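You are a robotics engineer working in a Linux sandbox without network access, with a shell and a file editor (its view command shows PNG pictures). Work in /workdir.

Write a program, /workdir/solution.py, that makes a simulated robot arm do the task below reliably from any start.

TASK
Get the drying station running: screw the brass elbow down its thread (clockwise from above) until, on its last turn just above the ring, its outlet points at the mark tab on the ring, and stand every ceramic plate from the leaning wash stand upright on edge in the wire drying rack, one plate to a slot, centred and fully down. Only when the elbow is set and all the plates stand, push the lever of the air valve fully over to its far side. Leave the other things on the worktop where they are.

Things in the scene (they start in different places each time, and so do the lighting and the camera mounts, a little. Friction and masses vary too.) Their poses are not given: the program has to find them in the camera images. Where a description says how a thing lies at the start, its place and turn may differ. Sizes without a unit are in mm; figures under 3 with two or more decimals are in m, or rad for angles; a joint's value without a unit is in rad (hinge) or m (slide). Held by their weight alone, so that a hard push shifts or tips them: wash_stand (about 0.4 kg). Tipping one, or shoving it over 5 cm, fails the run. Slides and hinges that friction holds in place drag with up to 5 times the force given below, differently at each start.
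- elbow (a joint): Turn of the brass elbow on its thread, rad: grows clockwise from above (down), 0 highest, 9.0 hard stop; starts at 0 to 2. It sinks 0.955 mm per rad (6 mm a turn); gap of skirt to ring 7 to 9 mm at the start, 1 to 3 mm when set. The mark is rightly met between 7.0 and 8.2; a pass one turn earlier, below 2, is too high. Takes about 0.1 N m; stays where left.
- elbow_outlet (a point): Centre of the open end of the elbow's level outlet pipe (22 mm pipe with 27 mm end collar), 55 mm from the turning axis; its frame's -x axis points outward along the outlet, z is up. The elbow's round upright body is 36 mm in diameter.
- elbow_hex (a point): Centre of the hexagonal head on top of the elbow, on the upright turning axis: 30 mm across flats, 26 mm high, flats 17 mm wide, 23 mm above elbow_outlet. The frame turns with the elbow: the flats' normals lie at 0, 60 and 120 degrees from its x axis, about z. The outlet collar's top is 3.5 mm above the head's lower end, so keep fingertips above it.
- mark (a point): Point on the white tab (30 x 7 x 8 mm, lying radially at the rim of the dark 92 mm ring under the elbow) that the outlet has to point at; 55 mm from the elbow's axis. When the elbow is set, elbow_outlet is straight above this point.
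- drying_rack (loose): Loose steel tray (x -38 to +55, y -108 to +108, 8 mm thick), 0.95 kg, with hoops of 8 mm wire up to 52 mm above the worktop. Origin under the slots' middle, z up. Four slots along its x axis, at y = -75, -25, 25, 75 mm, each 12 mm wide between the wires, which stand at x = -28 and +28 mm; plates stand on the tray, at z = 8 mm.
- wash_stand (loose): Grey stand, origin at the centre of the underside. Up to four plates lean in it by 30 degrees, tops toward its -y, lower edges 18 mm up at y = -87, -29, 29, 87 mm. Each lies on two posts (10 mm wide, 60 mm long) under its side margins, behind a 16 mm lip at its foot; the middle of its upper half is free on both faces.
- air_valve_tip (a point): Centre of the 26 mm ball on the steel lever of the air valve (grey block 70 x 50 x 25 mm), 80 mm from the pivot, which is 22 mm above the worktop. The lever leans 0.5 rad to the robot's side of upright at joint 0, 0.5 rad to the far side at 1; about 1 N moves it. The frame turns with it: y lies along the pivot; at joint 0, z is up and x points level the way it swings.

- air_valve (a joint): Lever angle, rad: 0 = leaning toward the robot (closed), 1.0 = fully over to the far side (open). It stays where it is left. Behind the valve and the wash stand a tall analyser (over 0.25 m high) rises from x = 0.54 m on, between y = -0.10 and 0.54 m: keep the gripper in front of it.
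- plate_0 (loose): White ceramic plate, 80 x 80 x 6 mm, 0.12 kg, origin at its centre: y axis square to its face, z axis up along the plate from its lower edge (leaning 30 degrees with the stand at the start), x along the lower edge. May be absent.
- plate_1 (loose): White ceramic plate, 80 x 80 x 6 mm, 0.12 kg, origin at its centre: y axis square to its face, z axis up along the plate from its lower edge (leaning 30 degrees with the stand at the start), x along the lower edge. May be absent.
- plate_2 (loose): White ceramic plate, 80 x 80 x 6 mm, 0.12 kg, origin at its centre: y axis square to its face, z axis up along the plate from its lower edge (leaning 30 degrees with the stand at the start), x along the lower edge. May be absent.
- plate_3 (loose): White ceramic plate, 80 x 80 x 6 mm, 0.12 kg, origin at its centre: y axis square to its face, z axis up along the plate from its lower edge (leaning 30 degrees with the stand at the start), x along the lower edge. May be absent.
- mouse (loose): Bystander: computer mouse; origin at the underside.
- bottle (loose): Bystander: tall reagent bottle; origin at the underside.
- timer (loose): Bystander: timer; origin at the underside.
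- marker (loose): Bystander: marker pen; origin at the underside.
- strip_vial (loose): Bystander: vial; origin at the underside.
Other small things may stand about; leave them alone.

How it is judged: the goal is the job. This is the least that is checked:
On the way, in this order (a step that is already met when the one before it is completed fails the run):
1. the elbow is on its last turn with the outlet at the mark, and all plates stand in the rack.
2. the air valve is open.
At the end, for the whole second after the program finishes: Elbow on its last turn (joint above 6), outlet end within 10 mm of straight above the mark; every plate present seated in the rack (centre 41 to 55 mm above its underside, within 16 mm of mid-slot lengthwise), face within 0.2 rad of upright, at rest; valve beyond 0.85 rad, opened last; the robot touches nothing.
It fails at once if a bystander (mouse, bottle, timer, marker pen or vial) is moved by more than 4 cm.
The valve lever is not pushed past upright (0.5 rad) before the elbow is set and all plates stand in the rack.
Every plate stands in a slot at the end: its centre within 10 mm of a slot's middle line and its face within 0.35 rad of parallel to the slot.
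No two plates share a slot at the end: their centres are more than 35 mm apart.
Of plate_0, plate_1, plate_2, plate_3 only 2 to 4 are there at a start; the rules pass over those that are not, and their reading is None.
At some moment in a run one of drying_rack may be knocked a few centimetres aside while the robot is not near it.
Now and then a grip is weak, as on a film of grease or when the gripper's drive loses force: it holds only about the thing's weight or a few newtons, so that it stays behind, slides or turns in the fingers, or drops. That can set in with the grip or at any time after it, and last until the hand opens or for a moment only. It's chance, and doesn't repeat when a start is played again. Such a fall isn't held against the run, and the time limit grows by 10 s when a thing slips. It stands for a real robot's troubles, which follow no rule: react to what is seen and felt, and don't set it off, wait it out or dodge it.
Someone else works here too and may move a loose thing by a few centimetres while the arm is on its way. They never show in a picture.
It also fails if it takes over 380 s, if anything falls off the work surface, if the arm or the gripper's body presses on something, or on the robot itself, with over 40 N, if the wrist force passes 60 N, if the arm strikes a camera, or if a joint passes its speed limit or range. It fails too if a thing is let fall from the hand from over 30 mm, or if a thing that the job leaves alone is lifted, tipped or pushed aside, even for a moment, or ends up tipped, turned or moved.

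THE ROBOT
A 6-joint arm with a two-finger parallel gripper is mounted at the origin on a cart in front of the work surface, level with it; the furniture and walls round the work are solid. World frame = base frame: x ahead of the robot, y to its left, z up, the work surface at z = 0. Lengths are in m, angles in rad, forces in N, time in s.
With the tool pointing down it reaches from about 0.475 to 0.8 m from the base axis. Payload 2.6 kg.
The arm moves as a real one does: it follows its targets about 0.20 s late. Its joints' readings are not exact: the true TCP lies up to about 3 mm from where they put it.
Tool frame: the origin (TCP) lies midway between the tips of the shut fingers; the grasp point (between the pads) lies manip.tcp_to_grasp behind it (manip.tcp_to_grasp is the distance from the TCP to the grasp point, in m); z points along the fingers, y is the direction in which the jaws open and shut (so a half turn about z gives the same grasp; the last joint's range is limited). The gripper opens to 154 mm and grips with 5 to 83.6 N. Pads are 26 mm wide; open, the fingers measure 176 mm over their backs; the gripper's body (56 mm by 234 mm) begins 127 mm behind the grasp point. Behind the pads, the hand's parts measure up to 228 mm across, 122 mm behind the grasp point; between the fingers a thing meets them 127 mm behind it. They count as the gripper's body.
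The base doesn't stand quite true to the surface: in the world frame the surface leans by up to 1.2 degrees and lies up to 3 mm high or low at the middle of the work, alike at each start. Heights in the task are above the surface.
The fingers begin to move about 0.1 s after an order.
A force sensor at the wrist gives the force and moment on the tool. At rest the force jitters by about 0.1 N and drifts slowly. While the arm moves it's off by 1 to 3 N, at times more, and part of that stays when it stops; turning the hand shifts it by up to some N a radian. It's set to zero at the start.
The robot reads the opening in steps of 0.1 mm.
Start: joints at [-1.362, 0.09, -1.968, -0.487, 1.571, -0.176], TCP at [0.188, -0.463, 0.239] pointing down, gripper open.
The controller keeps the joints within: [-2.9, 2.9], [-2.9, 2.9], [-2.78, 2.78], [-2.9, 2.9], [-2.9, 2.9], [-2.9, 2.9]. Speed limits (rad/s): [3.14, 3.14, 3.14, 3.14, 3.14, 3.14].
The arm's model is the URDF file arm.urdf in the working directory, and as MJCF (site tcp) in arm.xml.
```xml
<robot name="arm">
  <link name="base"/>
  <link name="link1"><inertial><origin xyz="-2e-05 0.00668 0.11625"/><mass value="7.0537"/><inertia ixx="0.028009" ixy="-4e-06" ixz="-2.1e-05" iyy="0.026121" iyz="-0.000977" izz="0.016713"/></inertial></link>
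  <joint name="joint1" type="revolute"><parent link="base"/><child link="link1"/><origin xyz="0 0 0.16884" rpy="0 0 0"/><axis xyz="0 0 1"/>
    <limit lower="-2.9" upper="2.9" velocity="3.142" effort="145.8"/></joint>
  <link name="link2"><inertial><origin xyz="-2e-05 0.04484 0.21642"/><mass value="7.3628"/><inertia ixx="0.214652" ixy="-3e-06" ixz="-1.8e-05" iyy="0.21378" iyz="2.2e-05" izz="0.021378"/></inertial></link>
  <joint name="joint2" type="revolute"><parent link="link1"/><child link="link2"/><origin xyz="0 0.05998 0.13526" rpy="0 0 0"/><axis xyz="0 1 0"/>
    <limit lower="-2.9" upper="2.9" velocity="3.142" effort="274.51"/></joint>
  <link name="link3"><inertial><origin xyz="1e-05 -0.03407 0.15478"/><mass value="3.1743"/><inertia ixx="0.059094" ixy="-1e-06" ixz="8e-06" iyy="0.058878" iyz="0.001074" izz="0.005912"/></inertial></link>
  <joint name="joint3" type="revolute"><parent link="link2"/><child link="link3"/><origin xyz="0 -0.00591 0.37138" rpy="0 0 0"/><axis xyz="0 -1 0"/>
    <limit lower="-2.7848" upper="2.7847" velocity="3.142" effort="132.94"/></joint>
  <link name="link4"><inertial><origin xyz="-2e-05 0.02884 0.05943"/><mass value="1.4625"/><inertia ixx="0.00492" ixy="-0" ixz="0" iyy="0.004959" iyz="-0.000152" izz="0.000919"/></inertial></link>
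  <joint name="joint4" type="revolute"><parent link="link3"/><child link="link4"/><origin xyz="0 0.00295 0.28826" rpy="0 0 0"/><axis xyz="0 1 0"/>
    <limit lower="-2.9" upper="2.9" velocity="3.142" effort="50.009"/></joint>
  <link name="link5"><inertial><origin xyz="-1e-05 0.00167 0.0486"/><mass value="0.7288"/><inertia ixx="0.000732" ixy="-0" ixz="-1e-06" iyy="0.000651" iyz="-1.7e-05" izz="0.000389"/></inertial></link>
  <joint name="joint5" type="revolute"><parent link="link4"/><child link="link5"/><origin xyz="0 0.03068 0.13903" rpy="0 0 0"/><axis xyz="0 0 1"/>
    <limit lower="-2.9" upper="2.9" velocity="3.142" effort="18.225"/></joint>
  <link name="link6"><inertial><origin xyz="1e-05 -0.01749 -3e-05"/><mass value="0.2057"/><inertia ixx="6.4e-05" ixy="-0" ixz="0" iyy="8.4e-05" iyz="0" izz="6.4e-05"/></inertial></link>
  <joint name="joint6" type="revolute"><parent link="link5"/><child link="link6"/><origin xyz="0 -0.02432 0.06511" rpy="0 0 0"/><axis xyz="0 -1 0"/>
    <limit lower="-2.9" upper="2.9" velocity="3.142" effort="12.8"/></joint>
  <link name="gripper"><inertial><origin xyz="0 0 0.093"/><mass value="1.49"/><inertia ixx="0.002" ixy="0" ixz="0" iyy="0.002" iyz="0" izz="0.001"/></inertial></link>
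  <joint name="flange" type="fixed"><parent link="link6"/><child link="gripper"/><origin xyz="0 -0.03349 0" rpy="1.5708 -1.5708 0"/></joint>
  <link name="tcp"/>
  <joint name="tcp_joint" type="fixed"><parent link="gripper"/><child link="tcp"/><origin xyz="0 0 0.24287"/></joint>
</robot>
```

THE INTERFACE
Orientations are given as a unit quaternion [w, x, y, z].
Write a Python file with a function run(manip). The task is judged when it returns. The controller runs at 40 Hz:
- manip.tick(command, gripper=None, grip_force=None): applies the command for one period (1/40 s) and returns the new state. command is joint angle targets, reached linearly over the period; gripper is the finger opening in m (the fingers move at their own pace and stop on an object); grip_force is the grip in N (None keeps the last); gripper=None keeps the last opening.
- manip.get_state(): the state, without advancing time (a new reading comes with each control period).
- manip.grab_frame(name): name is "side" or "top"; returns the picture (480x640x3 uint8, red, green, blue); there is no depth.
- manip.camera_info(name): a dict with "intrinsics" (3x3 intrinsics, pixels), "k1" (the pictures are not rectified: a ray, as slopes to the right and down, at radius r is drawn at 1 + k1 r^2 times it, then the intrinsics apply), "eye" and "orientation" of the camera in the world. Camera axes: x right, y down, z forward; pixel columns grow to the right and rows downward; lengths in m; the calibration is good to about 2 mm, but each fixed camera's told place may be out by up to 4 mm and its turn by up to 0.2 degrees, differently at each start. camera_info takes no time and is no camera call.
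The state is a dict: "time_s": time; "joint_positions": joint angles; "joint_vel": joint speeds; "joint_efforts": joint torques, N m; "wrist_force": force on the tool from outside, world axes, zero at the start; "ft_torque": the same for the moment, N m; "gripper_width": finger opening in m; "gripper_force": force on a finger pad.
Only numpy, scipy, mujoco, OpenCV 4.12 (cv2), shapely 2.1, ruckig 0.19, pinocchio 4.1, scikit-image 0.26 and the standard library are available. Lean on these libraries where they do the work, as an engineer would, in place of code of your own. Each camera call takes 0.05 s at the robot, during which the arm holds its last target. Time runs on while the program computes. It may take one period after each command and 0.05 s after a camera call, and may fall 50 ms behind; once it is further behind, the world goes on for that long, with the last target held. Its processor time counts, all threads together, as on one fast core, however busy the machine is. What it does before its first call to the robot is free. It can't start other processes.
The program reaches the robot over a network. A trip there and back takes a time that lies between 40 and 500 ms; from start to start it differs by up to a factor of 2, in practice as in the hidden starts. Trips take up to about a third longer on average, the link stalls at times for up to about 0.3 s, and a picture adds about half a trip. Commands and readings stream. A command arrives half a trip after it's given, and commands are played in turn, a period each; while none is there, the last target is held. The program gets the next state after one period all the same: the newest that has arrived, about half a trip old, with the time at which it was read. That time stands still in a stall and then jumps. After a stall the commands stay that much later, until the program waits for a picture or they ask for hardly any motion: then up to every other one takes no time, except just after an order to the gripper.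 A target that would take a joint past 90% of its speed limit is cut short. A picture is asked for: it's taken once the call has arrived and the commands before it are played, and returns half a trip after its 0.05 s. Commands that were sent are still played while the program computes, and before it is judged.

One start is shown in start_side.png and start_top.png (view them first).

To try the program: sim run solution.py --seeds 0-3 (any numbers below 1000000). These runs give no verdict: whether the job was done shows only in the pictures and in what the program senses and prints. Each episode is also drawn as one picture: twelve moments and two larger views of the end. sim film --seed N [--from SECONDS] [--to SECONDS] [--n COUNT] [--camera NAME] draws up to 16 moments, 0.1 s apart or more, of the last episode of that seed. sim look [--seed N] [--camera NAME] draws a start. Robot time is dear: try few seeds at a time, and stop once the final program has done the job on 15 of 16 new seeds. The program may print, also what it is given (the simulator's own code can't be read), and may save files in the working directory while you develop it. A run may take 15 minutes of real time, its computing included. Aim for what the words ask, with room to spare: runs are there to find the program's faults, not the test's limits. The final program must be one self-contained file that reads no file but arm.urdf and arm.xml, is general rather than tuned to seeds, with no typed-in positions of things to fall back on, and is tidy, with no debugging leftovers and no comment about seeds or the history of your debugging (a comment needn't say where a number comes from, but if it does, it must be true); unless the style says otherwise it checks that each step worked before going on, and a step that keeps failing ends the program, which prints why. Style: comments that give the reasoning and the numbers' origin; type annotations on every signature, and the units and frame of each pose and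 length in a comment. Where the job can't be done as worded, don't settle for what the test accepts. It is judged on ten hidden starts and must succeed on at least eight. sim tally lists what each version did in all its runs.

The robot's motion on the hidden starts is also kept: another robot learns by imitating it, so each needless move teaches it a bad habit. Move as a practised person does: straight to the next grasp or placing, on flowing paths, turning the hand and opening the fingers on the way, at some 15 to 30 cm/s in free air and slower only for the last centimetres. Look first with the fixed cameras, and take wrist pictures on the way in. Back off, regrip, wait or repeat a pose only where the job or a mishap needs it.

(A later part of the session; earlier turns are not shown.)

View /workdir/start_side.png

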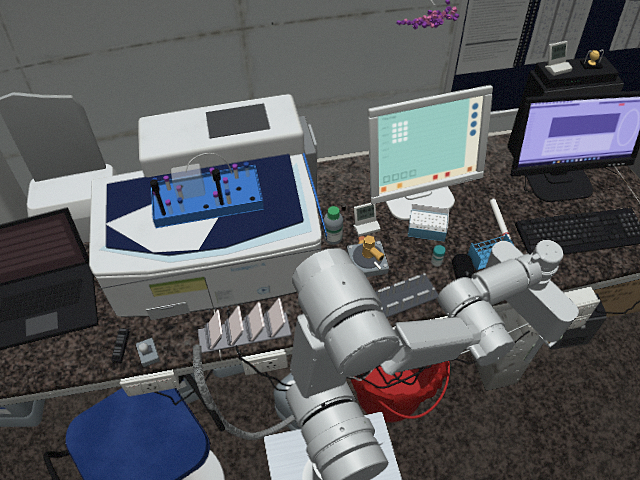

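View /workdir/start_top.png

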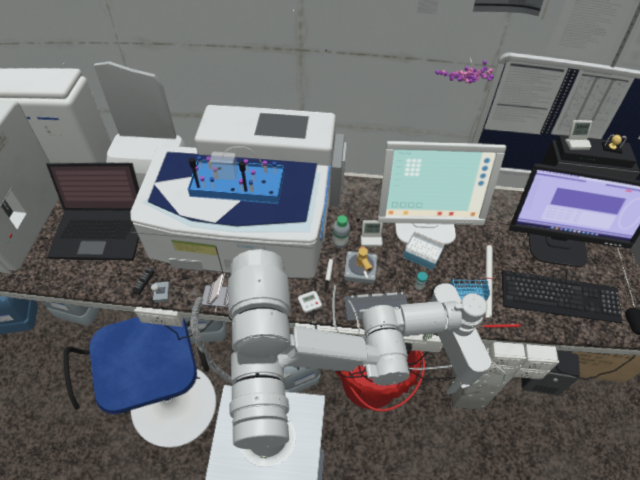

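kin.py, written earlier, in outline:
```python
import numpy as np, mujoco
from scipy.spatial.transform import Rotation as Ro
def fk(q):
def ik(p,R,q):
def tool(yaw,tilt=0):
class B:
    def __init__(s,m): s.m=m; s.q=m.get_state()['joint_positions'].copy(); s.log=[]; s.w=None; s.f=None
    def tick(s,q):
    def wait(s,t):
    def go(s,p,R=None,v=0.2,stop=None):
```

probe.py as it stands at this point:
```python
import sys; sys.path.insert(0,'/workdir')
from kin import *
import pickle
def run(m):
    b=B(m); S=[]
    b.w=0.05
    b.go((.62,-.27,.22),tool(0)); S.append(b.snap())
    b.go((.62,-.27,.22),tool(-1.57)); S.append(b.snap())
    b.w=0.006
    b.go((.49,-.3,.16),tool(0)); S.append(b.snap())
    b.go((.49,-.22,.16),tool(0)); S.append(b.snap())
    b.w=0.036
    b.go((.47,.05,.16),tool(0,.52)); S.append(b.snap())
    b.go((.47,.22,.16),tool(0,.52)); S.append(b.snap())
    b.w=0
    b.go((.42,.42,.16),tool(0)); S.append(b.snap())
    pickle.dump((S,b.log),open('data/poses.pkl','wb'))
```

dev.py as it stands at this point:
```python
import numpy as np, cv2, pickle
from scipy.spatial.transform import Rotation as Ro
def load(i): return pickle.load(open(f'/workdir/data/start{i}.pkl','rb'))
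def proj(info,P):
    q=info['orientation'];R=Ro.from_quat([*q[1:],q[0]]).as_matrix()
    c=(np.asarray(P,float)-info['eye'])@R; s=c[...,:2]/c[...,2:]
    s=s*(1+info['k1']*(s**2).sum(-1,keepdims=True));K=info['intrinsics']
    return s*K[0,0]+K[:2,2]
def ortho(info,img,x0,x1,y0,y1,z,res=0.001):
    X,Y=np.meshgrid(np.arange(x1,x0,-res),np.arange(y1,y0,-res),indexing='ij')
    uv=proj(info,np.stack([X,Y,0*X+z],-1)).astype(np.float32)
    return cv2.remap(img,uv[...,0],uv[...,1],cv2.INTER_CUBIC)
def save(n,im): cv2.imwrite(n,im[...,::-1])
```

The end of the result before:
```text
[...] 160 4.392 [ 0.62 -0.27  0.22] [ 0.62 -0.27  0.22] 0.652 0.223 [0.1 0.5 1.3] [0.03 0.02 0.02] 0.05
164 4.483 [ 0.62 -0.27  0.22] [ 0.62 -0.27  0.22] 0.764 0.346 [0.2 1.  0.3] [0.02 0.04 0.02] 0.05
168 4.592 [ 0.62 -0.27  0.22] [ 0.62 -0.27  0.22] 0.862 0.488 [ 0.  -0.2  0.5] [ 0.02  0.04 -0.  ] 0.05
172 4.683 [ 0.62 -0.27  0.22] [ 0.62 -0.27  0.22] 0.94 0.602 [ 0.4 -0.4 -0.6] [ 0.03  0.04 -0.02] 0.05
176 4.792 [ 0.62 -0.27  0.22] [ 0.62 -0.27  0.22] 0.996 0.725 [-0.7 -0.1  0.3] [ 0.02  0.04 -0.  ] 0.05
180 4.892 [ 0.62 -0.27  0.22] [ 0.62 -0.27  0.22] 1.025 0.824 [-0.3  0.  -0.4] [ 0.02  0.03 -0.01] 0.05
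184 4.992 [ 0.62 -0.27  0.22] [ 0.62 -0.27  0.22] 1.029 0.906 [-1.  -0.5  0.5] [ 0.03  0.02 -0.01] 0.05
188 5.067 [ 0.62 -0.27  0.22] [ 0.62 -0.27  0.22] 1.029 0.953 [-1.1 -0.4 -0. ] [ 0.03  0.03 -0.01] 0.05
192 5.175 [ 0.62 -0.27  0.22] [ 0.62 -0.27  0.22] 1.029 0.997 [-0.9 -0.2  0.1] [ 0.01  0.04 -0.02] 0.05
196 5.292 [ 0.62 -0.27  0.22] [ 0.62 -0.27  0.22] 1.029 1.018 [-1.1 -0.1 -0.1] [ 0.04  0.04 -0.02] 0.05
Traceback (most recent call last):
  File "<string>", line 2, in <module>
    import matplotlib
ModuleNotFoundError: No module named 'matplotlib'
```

```bash
cd /workdir; cat > probe.py <<'E'
import sys; sys.path.insert(0,'/workdir')
from kin import *
import pickle
np.set_printoptions(precision=4,suppress=True,linewidth=200)
def run(m):
    b=B(m); b.w=0.0
    for k,(x,y,yaw) in enumerate([(.45,-.47,0),(.68,-.21,-1.57),(.46,.055,0),(.49,.4,0)]):
        b.go((x,y,.2),tool(yaw)); b.go((x,y,.02)); b.wait(.7); f0=b.s['wrist_force']; n=len(b.log)
        b.go((x,y,-.02),v=.005,stop=lambda s:(s['wrist_force']-f0)[2]>4); b.wait(1)
        for q,s in b.log[-62::(2 if k==0 else 8)]: print(fk(q)[0],fk(s['joint_positions'])[0],(s['wrist_force']-f0).round(1))
        print()
        b.go((x,y,.2))
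        if k==1: b.go((.46,-.15,.2))
E
sim run probe.py --seeds 1; python -c "
from dev import *
S,_=pickle.load(open('data/poses.pkl','rb'))
def crop(d,n,P,w,h,k=9):
  u,v=proj(d[n]['info'],P).astype(int); im=np.mean(d[n]['imgs'],0)[v-h:v+h,u-w:u+w]
  return cv2.resize(np.clip(im*1.3,0,255).astype(np.uint8),None,fx=k,fy=k,interpolation=cv2.INTER_LANCZOS4)
r=[np.hstack([crop(S[-1],n,(.55,-.28,.04),48,52) for n in ('side','top')])]
r.append(np.hstack([crop(load(2),'side',(.48,.15,.04),48,30),crop(load(15),'side',(.48,.26,.04),48,30)]))
r.append(np.hstack([crop(load(i),n,(.47,.43,.04),24,20) for i in (2,15) for n in ('side','top')]))
save('/tmp/a.png',np.vstack(r))"
```

View /tmp/a.png

```text
seed 1: ran (40.56 s)
  peaks (forces smoothed over 0.04 s; joint_speed as a share of its limit): {'wrist_N': 42.71, 'joint_speed': 0.57}
  printed:
    [ 0.45  -0.47   0.004] [ 0.4502 -0.4698  0.0056] [-0.2 -0.4  0.2]
    [ 0.45   -0.47    0.0038] [ 0.4502 -0.4698  0.0054] [-0.2 -0.2  0. ]
    [ 0.45   -0.47    0.0035] [ 0.4502 -0.4698  0.0052] [-0.1 -0.1 -0. ]
    [ 0.45   -0.47    0.0033] [ 0.4502 -0.4698  0.005 ] [-0.4 -0.4  0.1]
    [ 0.45  -0.47   0.003] [ 0.4502 -0.4698  0.0047] [-0.3  0.   0.1]
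    [ 0.45   -0.47    0.0028] [ 0.4502 -0.4698  0.0044] [-0.4 -0.3 -0.2]
    [ 0.45   -0.47    0.0025] [ 0.4502 -0.4698  0.0041] [-0.6 -0.5 -0.4]
    [ 0.45   -0.47    0.0023] [ 0.4502 -0.4698  0.0039] [-0.6 -0.2  0.2]
    [ 0.45  -0.47   0.002] [ 0.4502 -0.4698  0.0036] [-0.3 -0.3 -0.1]
    [ 0.45   -0.47    0.0018] [ 0.4502 -0.4698  0.0034] [-0.2 -0.5  0. ]
    [ 0.45   -0.47    0.0015] [ 0.4503 -0.4698  0.0033] [-1.5  1.3  2.5]
    [ 0.45   -0.47    0.0014] [ 0.4503 -0.4698  0.0033] [-2.8  3.   6.1]
    [ 0.45   -0.47    0.0014] [ 0.4503 -0.4698  0.0032] [-4.4  5.2  9.3]
    [ 0.45   -0.47    0.0014] [ 0.4503 -0.4698  0.0032] [-5.7  7.1 12.6]
    [ 0.45   -0.47    0.0014] [ 0.4503 -0.4698  0.0032] [-7.1  8.3 14.7]
    [ 0.45   -0.47    0.0014] [ 0.4503 -0.4698  0.0032] [-8.6 10.7 17.9]
    [ 0.45   -0.47    0.0014] [ 0.4503 -0.4699  0.0032] [-9.4 11.7 20.1]
    [ 0.45   -0.47    0.0014] [ 0.4503 -0.4699  0.0032] [-10.   12.1  21. ]
    [ 0.45   -0.47    0.0014] [ 0.4503 -0.4699  0.0032] [-10.1  12.9  21.5]
    [ 0.45   -0.47    0.0014] [ 0.4503 -0.4698  0.0032] [-10.3  12.8  21.6]
    [ 0.45   -0.47    0.0014] [ 0.4503 -0.4699  0.0032] [-10.3  12.9  22. ]
    [ 0.45   -0.47    0.0014] [ 0.4503 -0.4699  0.0032] [-10.4  13.1  22.6]
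    [ 0.45   -0.47    0.0014] [ 0.4503 -0.4699  0.0032] [-10.4  13.1  22.4]
    [ 0.45   -0.47    0.0014] [ 0.4503 -0.4699  0.0032] [-10.6  13.1  22.5]
    [ 0.45   -0.47    0.0014] [ 0.4503 -0.4699  0.0032] [-10.4  13.3  22.2]
    [ 0.45   -0.47    0.0014] [ 0.4503 -0.4699  0.0032] [-10.6  13.2  22.2]
    [ 0.45   -0.47    0.0014] [ 0.4503 -0.4698  0.0031] [-10.5  13.3  22.3]
    [ 0.45   -0.47    0.0014] [ 0.4503 -0.4699  0.0032] [-10.6  13.4  22.4]
    [ 0.45   -0.47    0.0014] [ 0.4503 -0.4699  0.0032] [-10.8  13.1  22.6]
    [ 0.45   -0.47    0.0014] [ 0.4503 -0.4699  0.0032] [-10.6  13.2  22.3]
    [ 0.45   -0.47    0.0014] [ 0.4503 -0.4699  0.0032] [-10.5  13.2  22.4]
    
    [ 0.68 -0.21  0.  ] [ 0.68   -0.21    0.0017] [-0.   0.7 -0.1]
    [ 0.68  -0.21  -0.001] [ 0.68   -0.21    0.0008] [-0.2  0.5 -0.3]
    [ 0.68  -0.21  -0.002] [ 0.68   -0.21   -0.0002] [-0.1  0.5 -0.3]
    [ 0.68   -0.21   -0.0026] [ 0.6801 -0.21   -0.0006] [-5.9  3.   8. ]
    [ 0.68   -0.21   -0.0026] [ 0.6801 -0.21   -0.0007] [-12.8   5.9  17. ]
    [ 0.68   -0.21   -0.0026] [ 0.6801 -0.2101 -0.0007] [-15.3   6.7  19.6]
    [ 0.68   -0.21   -0.0026] [ 0.6801 -0.21   -0.0007] [-15.4   6.8  20. ]
    [ 0.68   -0.21   -0.0026] [ 0.6801 -0.21   -0.0007] [-15.4   6.7  20.1]
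    
    [0.46   0.055  0.0019] [0.46   0.0553 0.0035] [-0.4 -0.3 -0.6]
    [0.46   0.055  0.0009] [0.46   0.0553 0.0025] [ 0.1 -0.1 -0.7]
    [ 0.46    0.055  -0.0001] [0.46   0.0553 0.0016] [-0.4 -0.6 -0. ]
    [ 0.46    0.055  -0.0007] [0.4601 0.0552 0.0012] [-10.    0.3  16.9]
    [ 0.46    0.055  -0.0007] [0.4601 0.0552 0.0012] [-15.5   0.1  27.5]
    [ 0.46    0.055  -0.0007] [0.4601 0.0552 0.0011] [-20.1   0.5  35.7]
    [ 0.46    0.055  -0.0007] [0.4601 0.0552 0.0012] [-20.6   0.5  36.7]
    [ 0.46    0.055  -0.0007] [0.4601 0.0552 0.0012] [-21.    0.6  37.1]
    
    [ 0.49    0.4    -0.0006] [0.4898 0.4002 0.001 ] [-0.1  0.3  0.5]
    [ 0.49    0.4    -0.0016] [ 0.4902  0.3997 -0.    ] [ 0.   0.3 -0.1]
    [ 0.49    0.4    -0.0026] [ 0.4902  0.3997 -0.001 ] [ 0.6  0.4 -0.1]
    [ 0.49    0.4    -0.0032] [ 0.4903  0.3997 -0.0014] [-6.1 -4.3 10.5]
    [ 0.49    0.4    -0.0032] [ 0.4904  0.3997 -0.0015] [-13.2  -9.1  21.8]
    [ 0.49    0.4    -0.0032] [ 0.4904  0.3997 -0.0015] [-15.  -10.1  24. ]
    [ 0.49    0.4    -0.0032] [ 0.4904  0.3997 -0.0015] [-15.2 -10.5  24.1]
    [ 0.49    0.4    -0.0032] [ 0.4904  0.3997 -0.0015] [-15.2 -10.3  24.3]
seed 1 drawn, picture: /workdir/pics/film_20_1.png
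1 run
```

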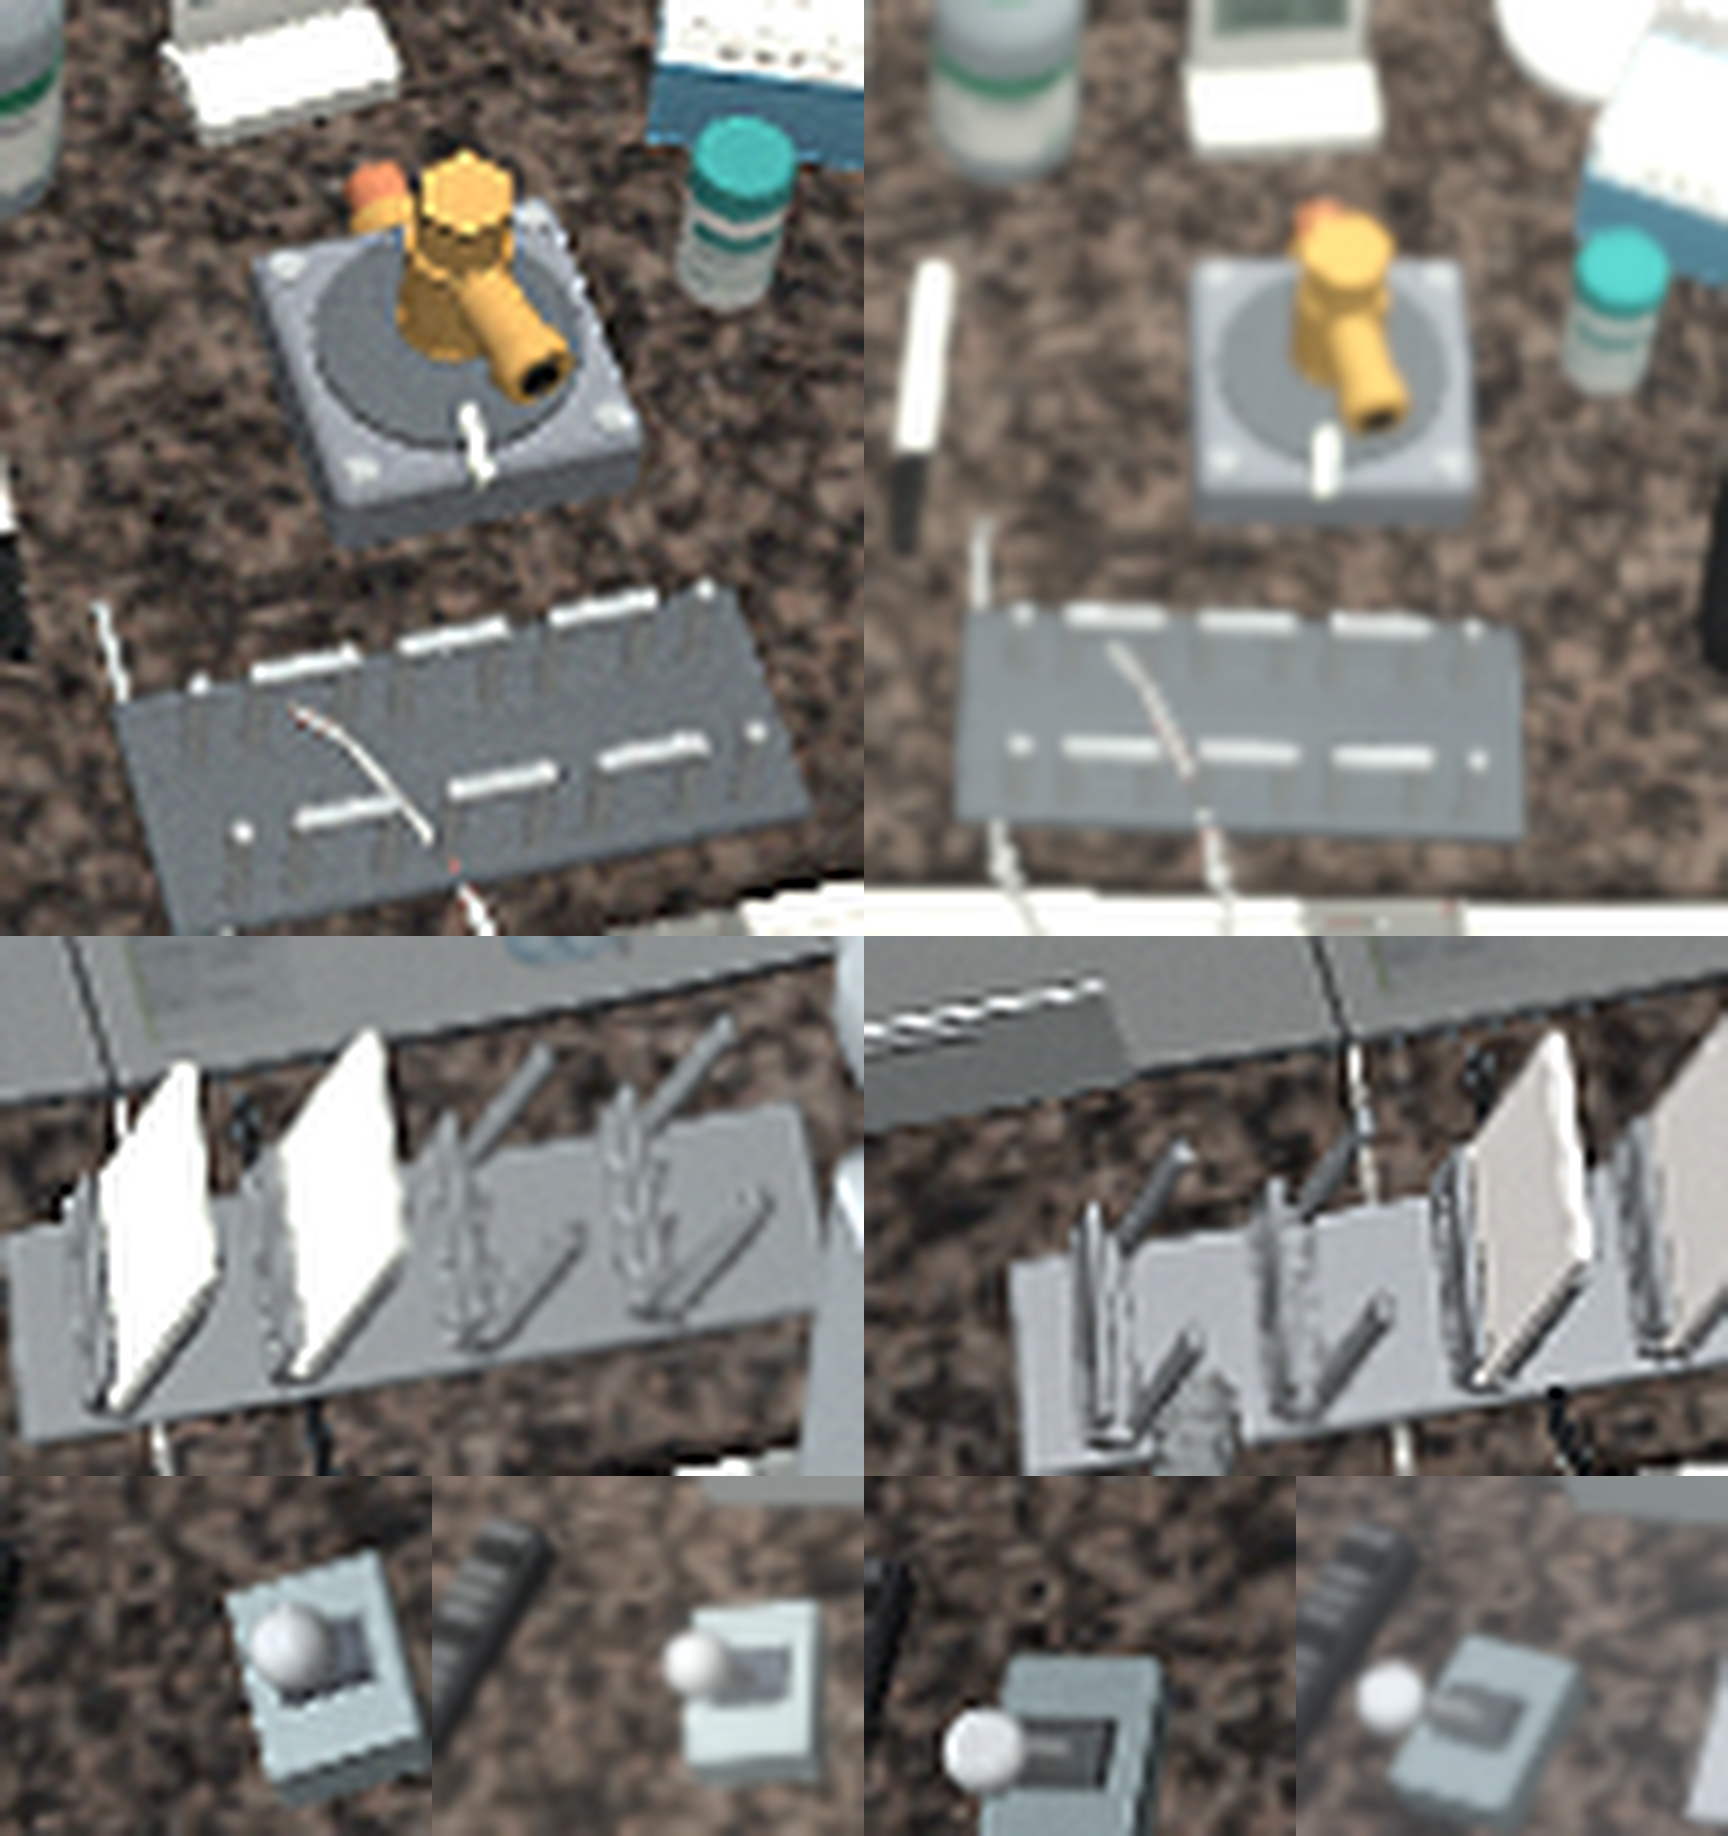

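```bash
cd /workdir; mkdir -p src; cat > src/a_head.py <<'E'
"""Start the drying station: set the brass elbow, rack the plates, open the air valve.

Units are m, rad, N and s. Unless a comment says otherwise, poses are in the bench frame: the
robot's base frame, tilted and lifted a little so that the worktop is the plane z = 0.
"""
from __future__ import annotations

from collections import deque
from dataclasses import dataclass, field, replace
from typing import Any, Callable, Sequence

import cv2
import mujoco
import numpy as np
from scipy.interpolate import BSpline
from scipy.spatial.transform import Rotation
from shapely import MultiPoint, Point, box as rectangle

Array = np.ndarray
Vector = Sequence[float] | Array

cv2.setNumThreads(1)  # all threads' processor time counts against the robot's clock

X, Y, Z = np.eye(3)

# The worktop in the base frame, the same at every start: a plane fitted to fingertip touches.
BENCH_ORIGIN = np.array([0.0, 0.0, 0.0065])
BENCH_TURN = Rotation.from_rotvec([-0.0048, 0.0115, 0.0])


class Failure(Exception):
    """A step that could not be done; the text says why."""


def turn(axis: Vector, angle: float) -> Array:
    """Rotation matrix for `angle` (rad) about the unit vector `axis`."""
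    return cv2.Rodrigues(np.asarray(axis, float) * angle)[0]


def wrap(angle: float, period: float = 2 * np.pi) -> float:
    """`angle` (rad) brought to within half a period of zero."""
    return (angle + period / 2) % period - period / 2


E
cat > src/b_vision.py <<'E'
# ---------------------------------------------------------------------------------------------
# Shapes. A pixel covers about 3 mm, too coarse for corners or edges, so each thing is drawn from
# a model and the drawing is moved until it matches the picture.
# ---------------------------------------------------------------------------------------------

# Rough colours (RGB) read off the pictures. They serve the search; the fit finds the true ones.
PAINTS = {
    "granite": (66, 56, 52), "white": (215, 212, 205), "grey": (128, 130, 136),
    "dark": (84, 88, 95), "wire": (175, 178, 182), "brass": (195, 145, 60),
}
PAINT_INDEX = {name: i for i, name in enumerate(PAINTS)}
# The scene is lit from above: rough brightness of faces that look up, along x, left and right.
SHADES = np.array([1.0, 0.6, 0.7, 0.7])
# Corners of a box's six faces, counter-clockwise seen from outside.
BOX_FACES = np.array([[0, 1, 3, 2], [4, 6, 7, 5], [0, 4, 5, 1], [2, 3, 7, 6], [0, 2, 6, 4], [1, 5, 7, 3]])
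BOX_CORNERS = np.array([[x, y, z] for x in (-.5, .5) for y in (-.5, .5) for z in (-.5, .5)])


@dataclass
class Mesh:
    """Four-cornered faces in drawing order: low things first, as the cameras look from above."""
    quads: Array  # (n, 4, 3) corners, m
    paints: Array  # (n,) indices into PAINTS

    def moved(self, position: Vector, rotation: Array) -> Mesh:
        """The mesh turned about its origin and then put at `position` (m)."""
        return Mesh(self.quads @ rotation.T + position, self.paints)

    def placed(self, pose: Vector) -> Mesh:
        """The mesh standing on the worktop at `pose` = (x m, y m, yaw rad)."""
        return self.moved((pose[0], pose[1], 0.0), turn(Z, pose[2]))


def join(*meshes: Mesh) -> Mesh:
    """One mesh in which each part is drawn over those before it."""
    return Mesh(np.concatenate([m.quads for m in meshes]), np.concatenate([m.paints for m in meshes]))


def block(paint: str, centre: Vector, size: Vector) -> Mesh:
    """A box along the axes; `centre` and `size` in m."""
    return Mesh((BOX_CORNERS * size + centre)[BOX_FACES], np.full(6, PAINT_INDEX[paint]))


def rod(paint: str, start: Vector, end: Vector, radius: float, sides: int = 12) -> Mesh:
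    """A prism from `start` to `end` (m) with an even number of sides; `radius` (m) to its corners."""
    start, end = np.asarray(start, float), np.asarray(end, float)
    axis = (end - start) / np.linalg.norm(end - start)
    u = X if abs(axis[2]) > 0.99 else np.cross(Z, axis) / np.linalg.norm(np.cross(Z, axis))
    angles = (np.arange(sides) + 0.5) * 2 * np.pi / sides
    ring = radius * (np.outer(np.cos(angles), u) + np.outer(np.sin(angles), np.cross(axis, u)))
    after = np.roll(ring, -1, axis=0)
    wall = np.stack([start + ring, start + after, end + after, end + ring], axis=1)
    cap = ring[[[i, i + 1, -i - 2, -i - 1] for i in range(sides // 2 - 1)]]
    quads = np.concatenate([wall, start + cap[:, ::-1], end + cap])
    return Mesh(quads, np.full(len(quads), PAINT_INDEX[paint]))


def ball(paint: str, centre: Vector, radius: float) -> Mesh:
    """A sphere; `centre` and `radius` in m."""
    up, around = np.meshgrid(np.linspace(-1.5, 1.5, 7), np.linspace(0, 2 * np.pi, 13), indexing="ij")
    p = radius * np.stack([np.cos(up) * np.cos(around), np.cos(up) * np.sin(around), np.sin(up)], -1) + centre
    quads = np.stack([p[:-1, :-1], p[:-1, 1:], p[1:, 1:], p[1:, :-1]], axis=2).reshape(-1, 4, 3)
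    return Mesh(quads, np.full(len(quads), PAINT_INDEX[paint]))


E
cat > src/d_camera.py <<'E'
# ---------------------------------------------------------------------------------------------
# Seeing
# ---------------------------------------------------------------------------------------------

# Blur of each camera (sigma, pixels) at which the drawings match its pictures best.
BLUR = {"side": 0.45, "top": 0.9}
OVERSAMPLE = 4
# Colour axes: the granite's own hue, along which its speckle varies, and two square to that.
_HUE = np.array(PAINTS["granite"]) / np.linalg.norm(PAINTS["granite"])
COLOUR_AXES = np.linalg.qr(np.column_stack([_HUE, Z, Y]))[0].astype(np.float32)
NOMINAL_COLOURS = np.array([np.outer(SHADES, c) for c in PAINTS.values()]).reshape(-1, 3)

Window = tuple[int, int, int, int]  # left, top, right, bottom; pixels


class Camera:
    """One of the fixed cameras, in the bench frame."""

    def __init__(self, name: str, info: dict[str, Any]) -> None:
        self.name = name
        self.eye = BENCH_TURN.inv().apply(info["eye"] - BENCH_ORIGIN)  # m
        self.axes = (BENCH_TURN.inv() * Rotation.from_quat(np.roll(info["orientation"], -1))).as_matrix()
        self.intrinsics, self.k1 = np.asarray(info["intrinsics"]), info["k1"]
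        self.aligned = False  # whether `eye` has been corrected against the robot's own touch

    def project(self, points: Array) -> Array:
        """Pixels (..., 2) at which `points` (..., 3; m) are drawn."""
        rays = (points - self.eye) @ self.axes
        slopes = rays[..., :2] / rays[..., 2:]
        slopes = slopes * (1 + self.k1 * (slopes ** 2).sum(-1, keepdims=True))
        return slopes * np.diag(self.intrinsics)[:2] + self.intrinsics[:2, 2]

    def window(self, mesh: Mesh, margin: int) -> Window:
        """The part of the picture that holds `mesh`, with `margin` pixels round it."""
        pixels = self.project(mesh.quads.reshape(-1, 3))
        low = np.clip(pixels.min(0) - margin, 0, (632, 472)).astype(int)
        high = np.clip(pixels.max(0) + margin + 1, low + 8, (640, 480)).astype(int)
        return low[0], low[1], high[0], high[1]

    def faces(self, mesh: Mesh, window: Window) -> tuple[Array, Array]:
        """The faces turned to the camera: oversampled corners (in 1/16), and each one's mix of shades."""
        q = mesh.quads
        normals = np.cross(q[:, 2] - q[:, 0], q[:, 3] - q[:, 1])
        front = (normals * (self.eye - q[:, 0])).sum(1) > 0
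        n = normals[front]
        mix = np.column_stack([n[:, 2], n[:, 0], np.maximum(n[:, 1], 0), np.minimum(n[:, 1], 0)]) ** 2
        shades = np.zeros((len(n), len(PAINTS), 4), np.float32)
        shades[np.arange(len(n)), mesh.paints[front]] = mix / mix.sum(1, keepdims=True)
        corners = (self.project(q[front]) - window[:2] + 0.5) * OVERSAMPLE - 0.5
        return np.round(corners * 16).astype(np.int32), shades.reshape(len(n), -1)

    def soften(self, canvas: Array) -> Array:
        """An oversampled drawing as this camera would show it."""
        rows, columns = canvas.shape[0] // OVERSAMPLE, canvas.shape[1] // OVERSAMPLE
        small = cv2.resize(canvas, (columns, rows), interpolation=cv2.INTER_AREA).astype(np.float32)
        return cv2.GaussianBlur(small, (0, 0), BLUR[self.name])

    def draw(self, mesh: Mesh, window: Window, colours: Array) -> Array:
        """`mesh` on plain granite, with `colours` (one RGB row per paint and shade)."""
        corners, shades = self.faces(mesh, window)
        canvas = np.empty(((window[3] - window[1]) * OVERSAMPLE, (window[2] - window[0]) * OVERSAMPLE, 3), np.uint8)
        cv2.rectangle(canvas, (0, 0), canvas.shape[1::-1], colours[0].tolist(), cv2.FILLED)
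        for quad, colour in zip(corners, (shades @ colours).tolist()):
            cv2.fillConvexPoly(canvas, quad, colour, shift=4)
        return self.soften(canvas)

    def coverage(self, mesh: Mesh, window: Window) -> Array:
        """The share of each pixel (rows, columns, k) that each paint and shade takes; 0 is granite."""
        corners, shades = self.faces(mesh, window)
        index = np.zeros(((window[3] - window[1]) * OVERSAMPLE, (window[2] - window[0]) * OVERSAMPLE), np.uint16)
        for i, quad in enumerate(corners):
            cv2.fillConvexPoly(index, quad, i + 1, shift=4)
        table = np.vstack([np.eye(1, shades.shape[1]), shades]).astype(np.float32)
        cover = np.zeros((window[3] - window[1], window[2] - window[0], len(NOMINAL_COLOURS)), np.float32)
        for k in np.flatnonzero(table.any(0)):
            cover[..., k] = self.soften(table[:, k].take(index))
        return cover


@dataclass
class View:
    """A picture, and which of its pixels the arm leaves free."""
    camera: Camera
    image: Array
    free: Array

    def share_seen(self, mesh: Mesh) -> float:
        """The share of the mesh's outline that the arm does not hide."""
        outline = np.zeros(self.free.shape, np.uint8)
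        hull = cv2.convexHull(self.camera.project(mesh.quads.reshape(-1, 3)).astype(np.int32))
        cv2.fillConvexPoly(outline, hull, 1)
        return float(self.free[outline > 0].sum() / max(outline.sum(), 1))


class Patch:
    """The part of a view round one thing, with the colours that explain it best."""

    def __init__(self, view: View, mesh: Mesh, margin: int = 5) -> None:
        self.camera, self.window = view.camera, view.camera.window(mesh, margin)
        left, top, right, bottom = self.window
        self.image = view.image[top:bottom, left:right].astype(np.float32)
        self.free = view.free[top:bottom, left:right]
        self.colours = NOMINAL_COLOURS
        self.scale = np.zeros_like(self.image)  # 1 / expected scatter, per pixel and colour axis
        self.near = self.free  # the pixels that count: free, and on or next to the thing
        self.margin = margin

    def adapt(self, mesh: Mesh) -> None:
        """Find the light anew, by robust least squares for the colours, with the thing at `mesh`."""
        cover = self.camera.coverage(mesh, self.window)
        granite = cover[..., 0]
        grown = cv2.dilate((granite < 0.5).astype(np.uint8), np.ones((2 * self.margin - 1,) * 2, np.uint8))
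        self.near = self.free & (grown > 0)
        # Scatter in grey levels: model error and noise everywhere, plus the speckle on granite.
        scatter = np.stack([np.hypot(10.0, 28.0 * granite), *[np.full_like(granite, 4.0)] * 2], -1)
        self.scale = self.near[..., None] / scatter
        a, b, scale = cover[self.near], self.image[self.near], self.scale[self.near]
        weights = np.ones(len(a), np.float32)
        for _ in range(3):
            weighted = a.T * weights
            # A light pull towards the rough colours settles those that are hardly seen.
            self.colours = np.linalg.solve(weighted @ a + 0.05 * np.eye(a.shape[1]), weighted @ b + 0.05 * NOMINAL_COLOURS)
            weights = self.trust((b - a @ self.colours) @ COLOUR_AXES * scale)

    @staticmethod
    def trust(errors: Array) -> Array:
        """Cauchy weights, so that cables and neighbours in the patch count for little."""
        return 1 / (1 + (errors ** 2).sum(-1) / 12)

    def errors(self, mesh: Mesh) -> Array:
        """Picture less drawing (n, 3) over the pixels that count, in units of the expected scatter."""
        difference = self.image - self.camera.draw(mesh, self.window, self.colours)
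        return difference[self.near] @ COLOUR_AXES * self.scale[self.near]

    def cost(self, mesh: Mesh) -> float:
        """The robust mismatch, summed over the pixels that count."""
        return float(-np.log(self.trust(self.errors(mesh))).sum())

    def likeness(self, mesh: Mesh) -> float:
        """Correlation of drawing and picture, 1 at best."""
        if self.near.sum() < 30:
            return 0.0
        pair = [contrast(picture)[self.near] for picture in (self.image, self.camera.draw(mesh, self.window, self.colours))]
        a, b = (p - p.mean(0) for p in pair)
        return float((a * b).sum() / (np.linalg.norm(a) * np.linalg.norm(b) + 1e-6))


def contrast(image: Array) -> Array:
    """The picture along the colour axes, with the speckle's axis played down."""
    return (image.astype(np.float32) @ COLOUR_AXES) * np.float32([0.3, 1.0, 1.0])


def fit(views: Sequence[View], model: Callable[[Array], Mesh], guess: Vector, steps: Vector,
        rounds: int = 8) -> tuple[Array, float]:
    """Gauss-Newton on the model's parameters; returns them and the likeness reached.

    `steps` are the finite differences, each worth about a third of a pixel. A step of 0 holds
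    that parameter.
    """
    params, steps = np.array(guess, float), np.diag(steps)[np.flatnonzero(steps)]
    patches = [Patch(view, model(params)) for view in views]
    for i in range(rounds):
        mesh = model(params)
        if i % 2 == 0:
            for patch in patches:
                patch.adapt(mesh)
        errors = np.concatenate([p.errors(mesh) for p in patches])
        root = np.sqrt(Patch.trust(errors))[:, None]
        # The differences go to either side in turn, so that neither side is favoured.
        steps = -steps
        nudged = [model(params + step) for step in steps]
        slopes = np.array([((errors - np.concatenate([p.errors(m) for p in patches])) * root).ravel() for m in nudged])
        move = np.linalg.solve(slopes @ slopes.T + np.eye(len(steps)), slopes @ (errors * root).ravel())
        params = params + np.clip(1.3 * move, -4, 4) @ steps  # reweighted steps fall short; 1.3 makes up
        if i >= 1 and np.abs(move).max() < 0.15:
            break
    mesh = model(params)
    return params, float(np.mean([p.likeness(mesh) for p in patches]))


def search(view: View, shapes: Sequence[Mesh], region: Vector, height: float) -> tuple[int, Array, float]:
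    """Which of `shapes` (each about the origin) shows in `region`, and where.

    `region` is (x min, x max, y min, y max), m. Picture and drawings are rectified on the level
    plane at `height` (m), where a thing looks much the same wherever it stands, and correlated.
    Returns the shape's index, its place (x, y; m) and the correlation.
    """
    cell, camera = 0.003, view.camera
    middle = np.array([region[0] + region[1], region[2] + region[3], 0.0]) / 2
    corners = np.concatenate([s.quads.reshape(-1, 3) for s in shapes]) + middle
    shadow = camera.eye + (corners - camera.eye) * ((camera.eye[2] - height) / (camera.eye[2] - corners[:, 2:]))
    low, high = shadow.min(0)[:2] - 0.012, shadow.max(0)[:2] + 0.012
    reach = np.round(np.array([region[1] - region[0], region[3] - region[2]]) / 2 / cell).astype(int)
    axes = [low[k] + cell * np.arange(-reach[k], int((high[k] - low[k]) / cell) + reach[k]) for k in (0, 1)]
    x, y = np.meshgrid(*axes, indexing="ij")
    pixels = camera.project(np.stack([x, y, np.full_like(x, height)], -1)).astype(np.float32)
    picture = contrast(cv2.remap(view.image, pixels, None, cv2.INTER_LINEAR))
    free = cv2.remap(view.free.astype(np.uint8), pixels, None, cv2.INTER_NEAREST) > 0
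    if not free.any():
        return 0, middle[:2], 0.0
    picture[~free] = picture[free].mean(0)
    own = pixels[reach[0]:len(x) - reach[0], reach[1]:x.shape[1] - reach[1]]
    best = (0, middle[:2], -1.0)
    for i, shape in enumerate(shapes):
        mesh = shape.moved(middle, np.eye(3))
        window = camera.window(mesh, 2)
        drawing = camera.draw(mesh, window, NOMINAL_COLOURS)
        template = cv2.remap(drawing, own - np.float32(window[:2]), None, cv2.INTER_LINEAR, borderMode=cv2.BORDER_REPLICATE)
        _, score, _, spot = cv2.minMaxLoc(cv2.matchTemplate(picture, contrast(template), cv2.TM_CCOEFF_NORMED))
        if score > best[2]:
            best = (i, middle[:2] + (np.array(spot[::-1]) - reach) * cell, score)
    return best


E
cat > lib.py <<'E'
import glob
exec(''.join(open(f).read() for f in sorted(glob.glob('/workdir/src/*.py'))))
E
cat > t1.py <<'E'
from lib import *
import dev, kin, pickle
# arm hull overlay
def hulls(q):
    kin.fk(q); D=kin.D; out=[]
    for b,m in ARM: out.append(m.moved(D.xpos[b],D.xmat[b].reshape(3,3)))
    return out
g='grey'
ARM=[(1,rod(g,(0,-.075,.135),(0,.165,.135),.085)),
 (2,block(g,(0,.06,.18),(.09,.10,.36))),
 (2,rod(g,(0,-.095,.371),(0,.125,.371),.072)),
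 (3,block(g,(0,-.045,.15),(.07,.065,.28))),
 (3,rod(g,(0,-.075,.288),(0,.08,.288),.046)),
 (4,rod(g,(0,.031,0),(0,.031,.2),.042)),
 (5,rod(g,(0,.04,.065),(0,-.06,.065),.034)),
 (7,block(g,(0,0,.055),(.06,.234,.11))),
 (7,block(g,(0,0,.175),(.03,.08,.14)))]
S,_=pickle.load(open('data/poses.pkl','rb')); S=[dev.load(1)]+S
rows=[]
for d in [S[i] for i in (0,1,3,6,7)]:
    r=[]
    for n in ('side','top'):
        im=cv2.resize(d[n]['imgs'][0],None,fx=2,fy=2,interpolation=cv2.INTER_CUBIC)
        for m in hulls(d['q']):
            cv2.polylines(im,[cv2.convexHull((dev.proj(d[n]['info'],m.quads.reshape(-1,3))*2+.5).astype(np.int32))],True,(255,0,0))
        r.append(im[340:800,260:1100])
    rows.append(np.hstack(r))
dev.save('/tmp/a.png',np.vstack(rows))
E
python t1.py
```

View /tmp/a.png

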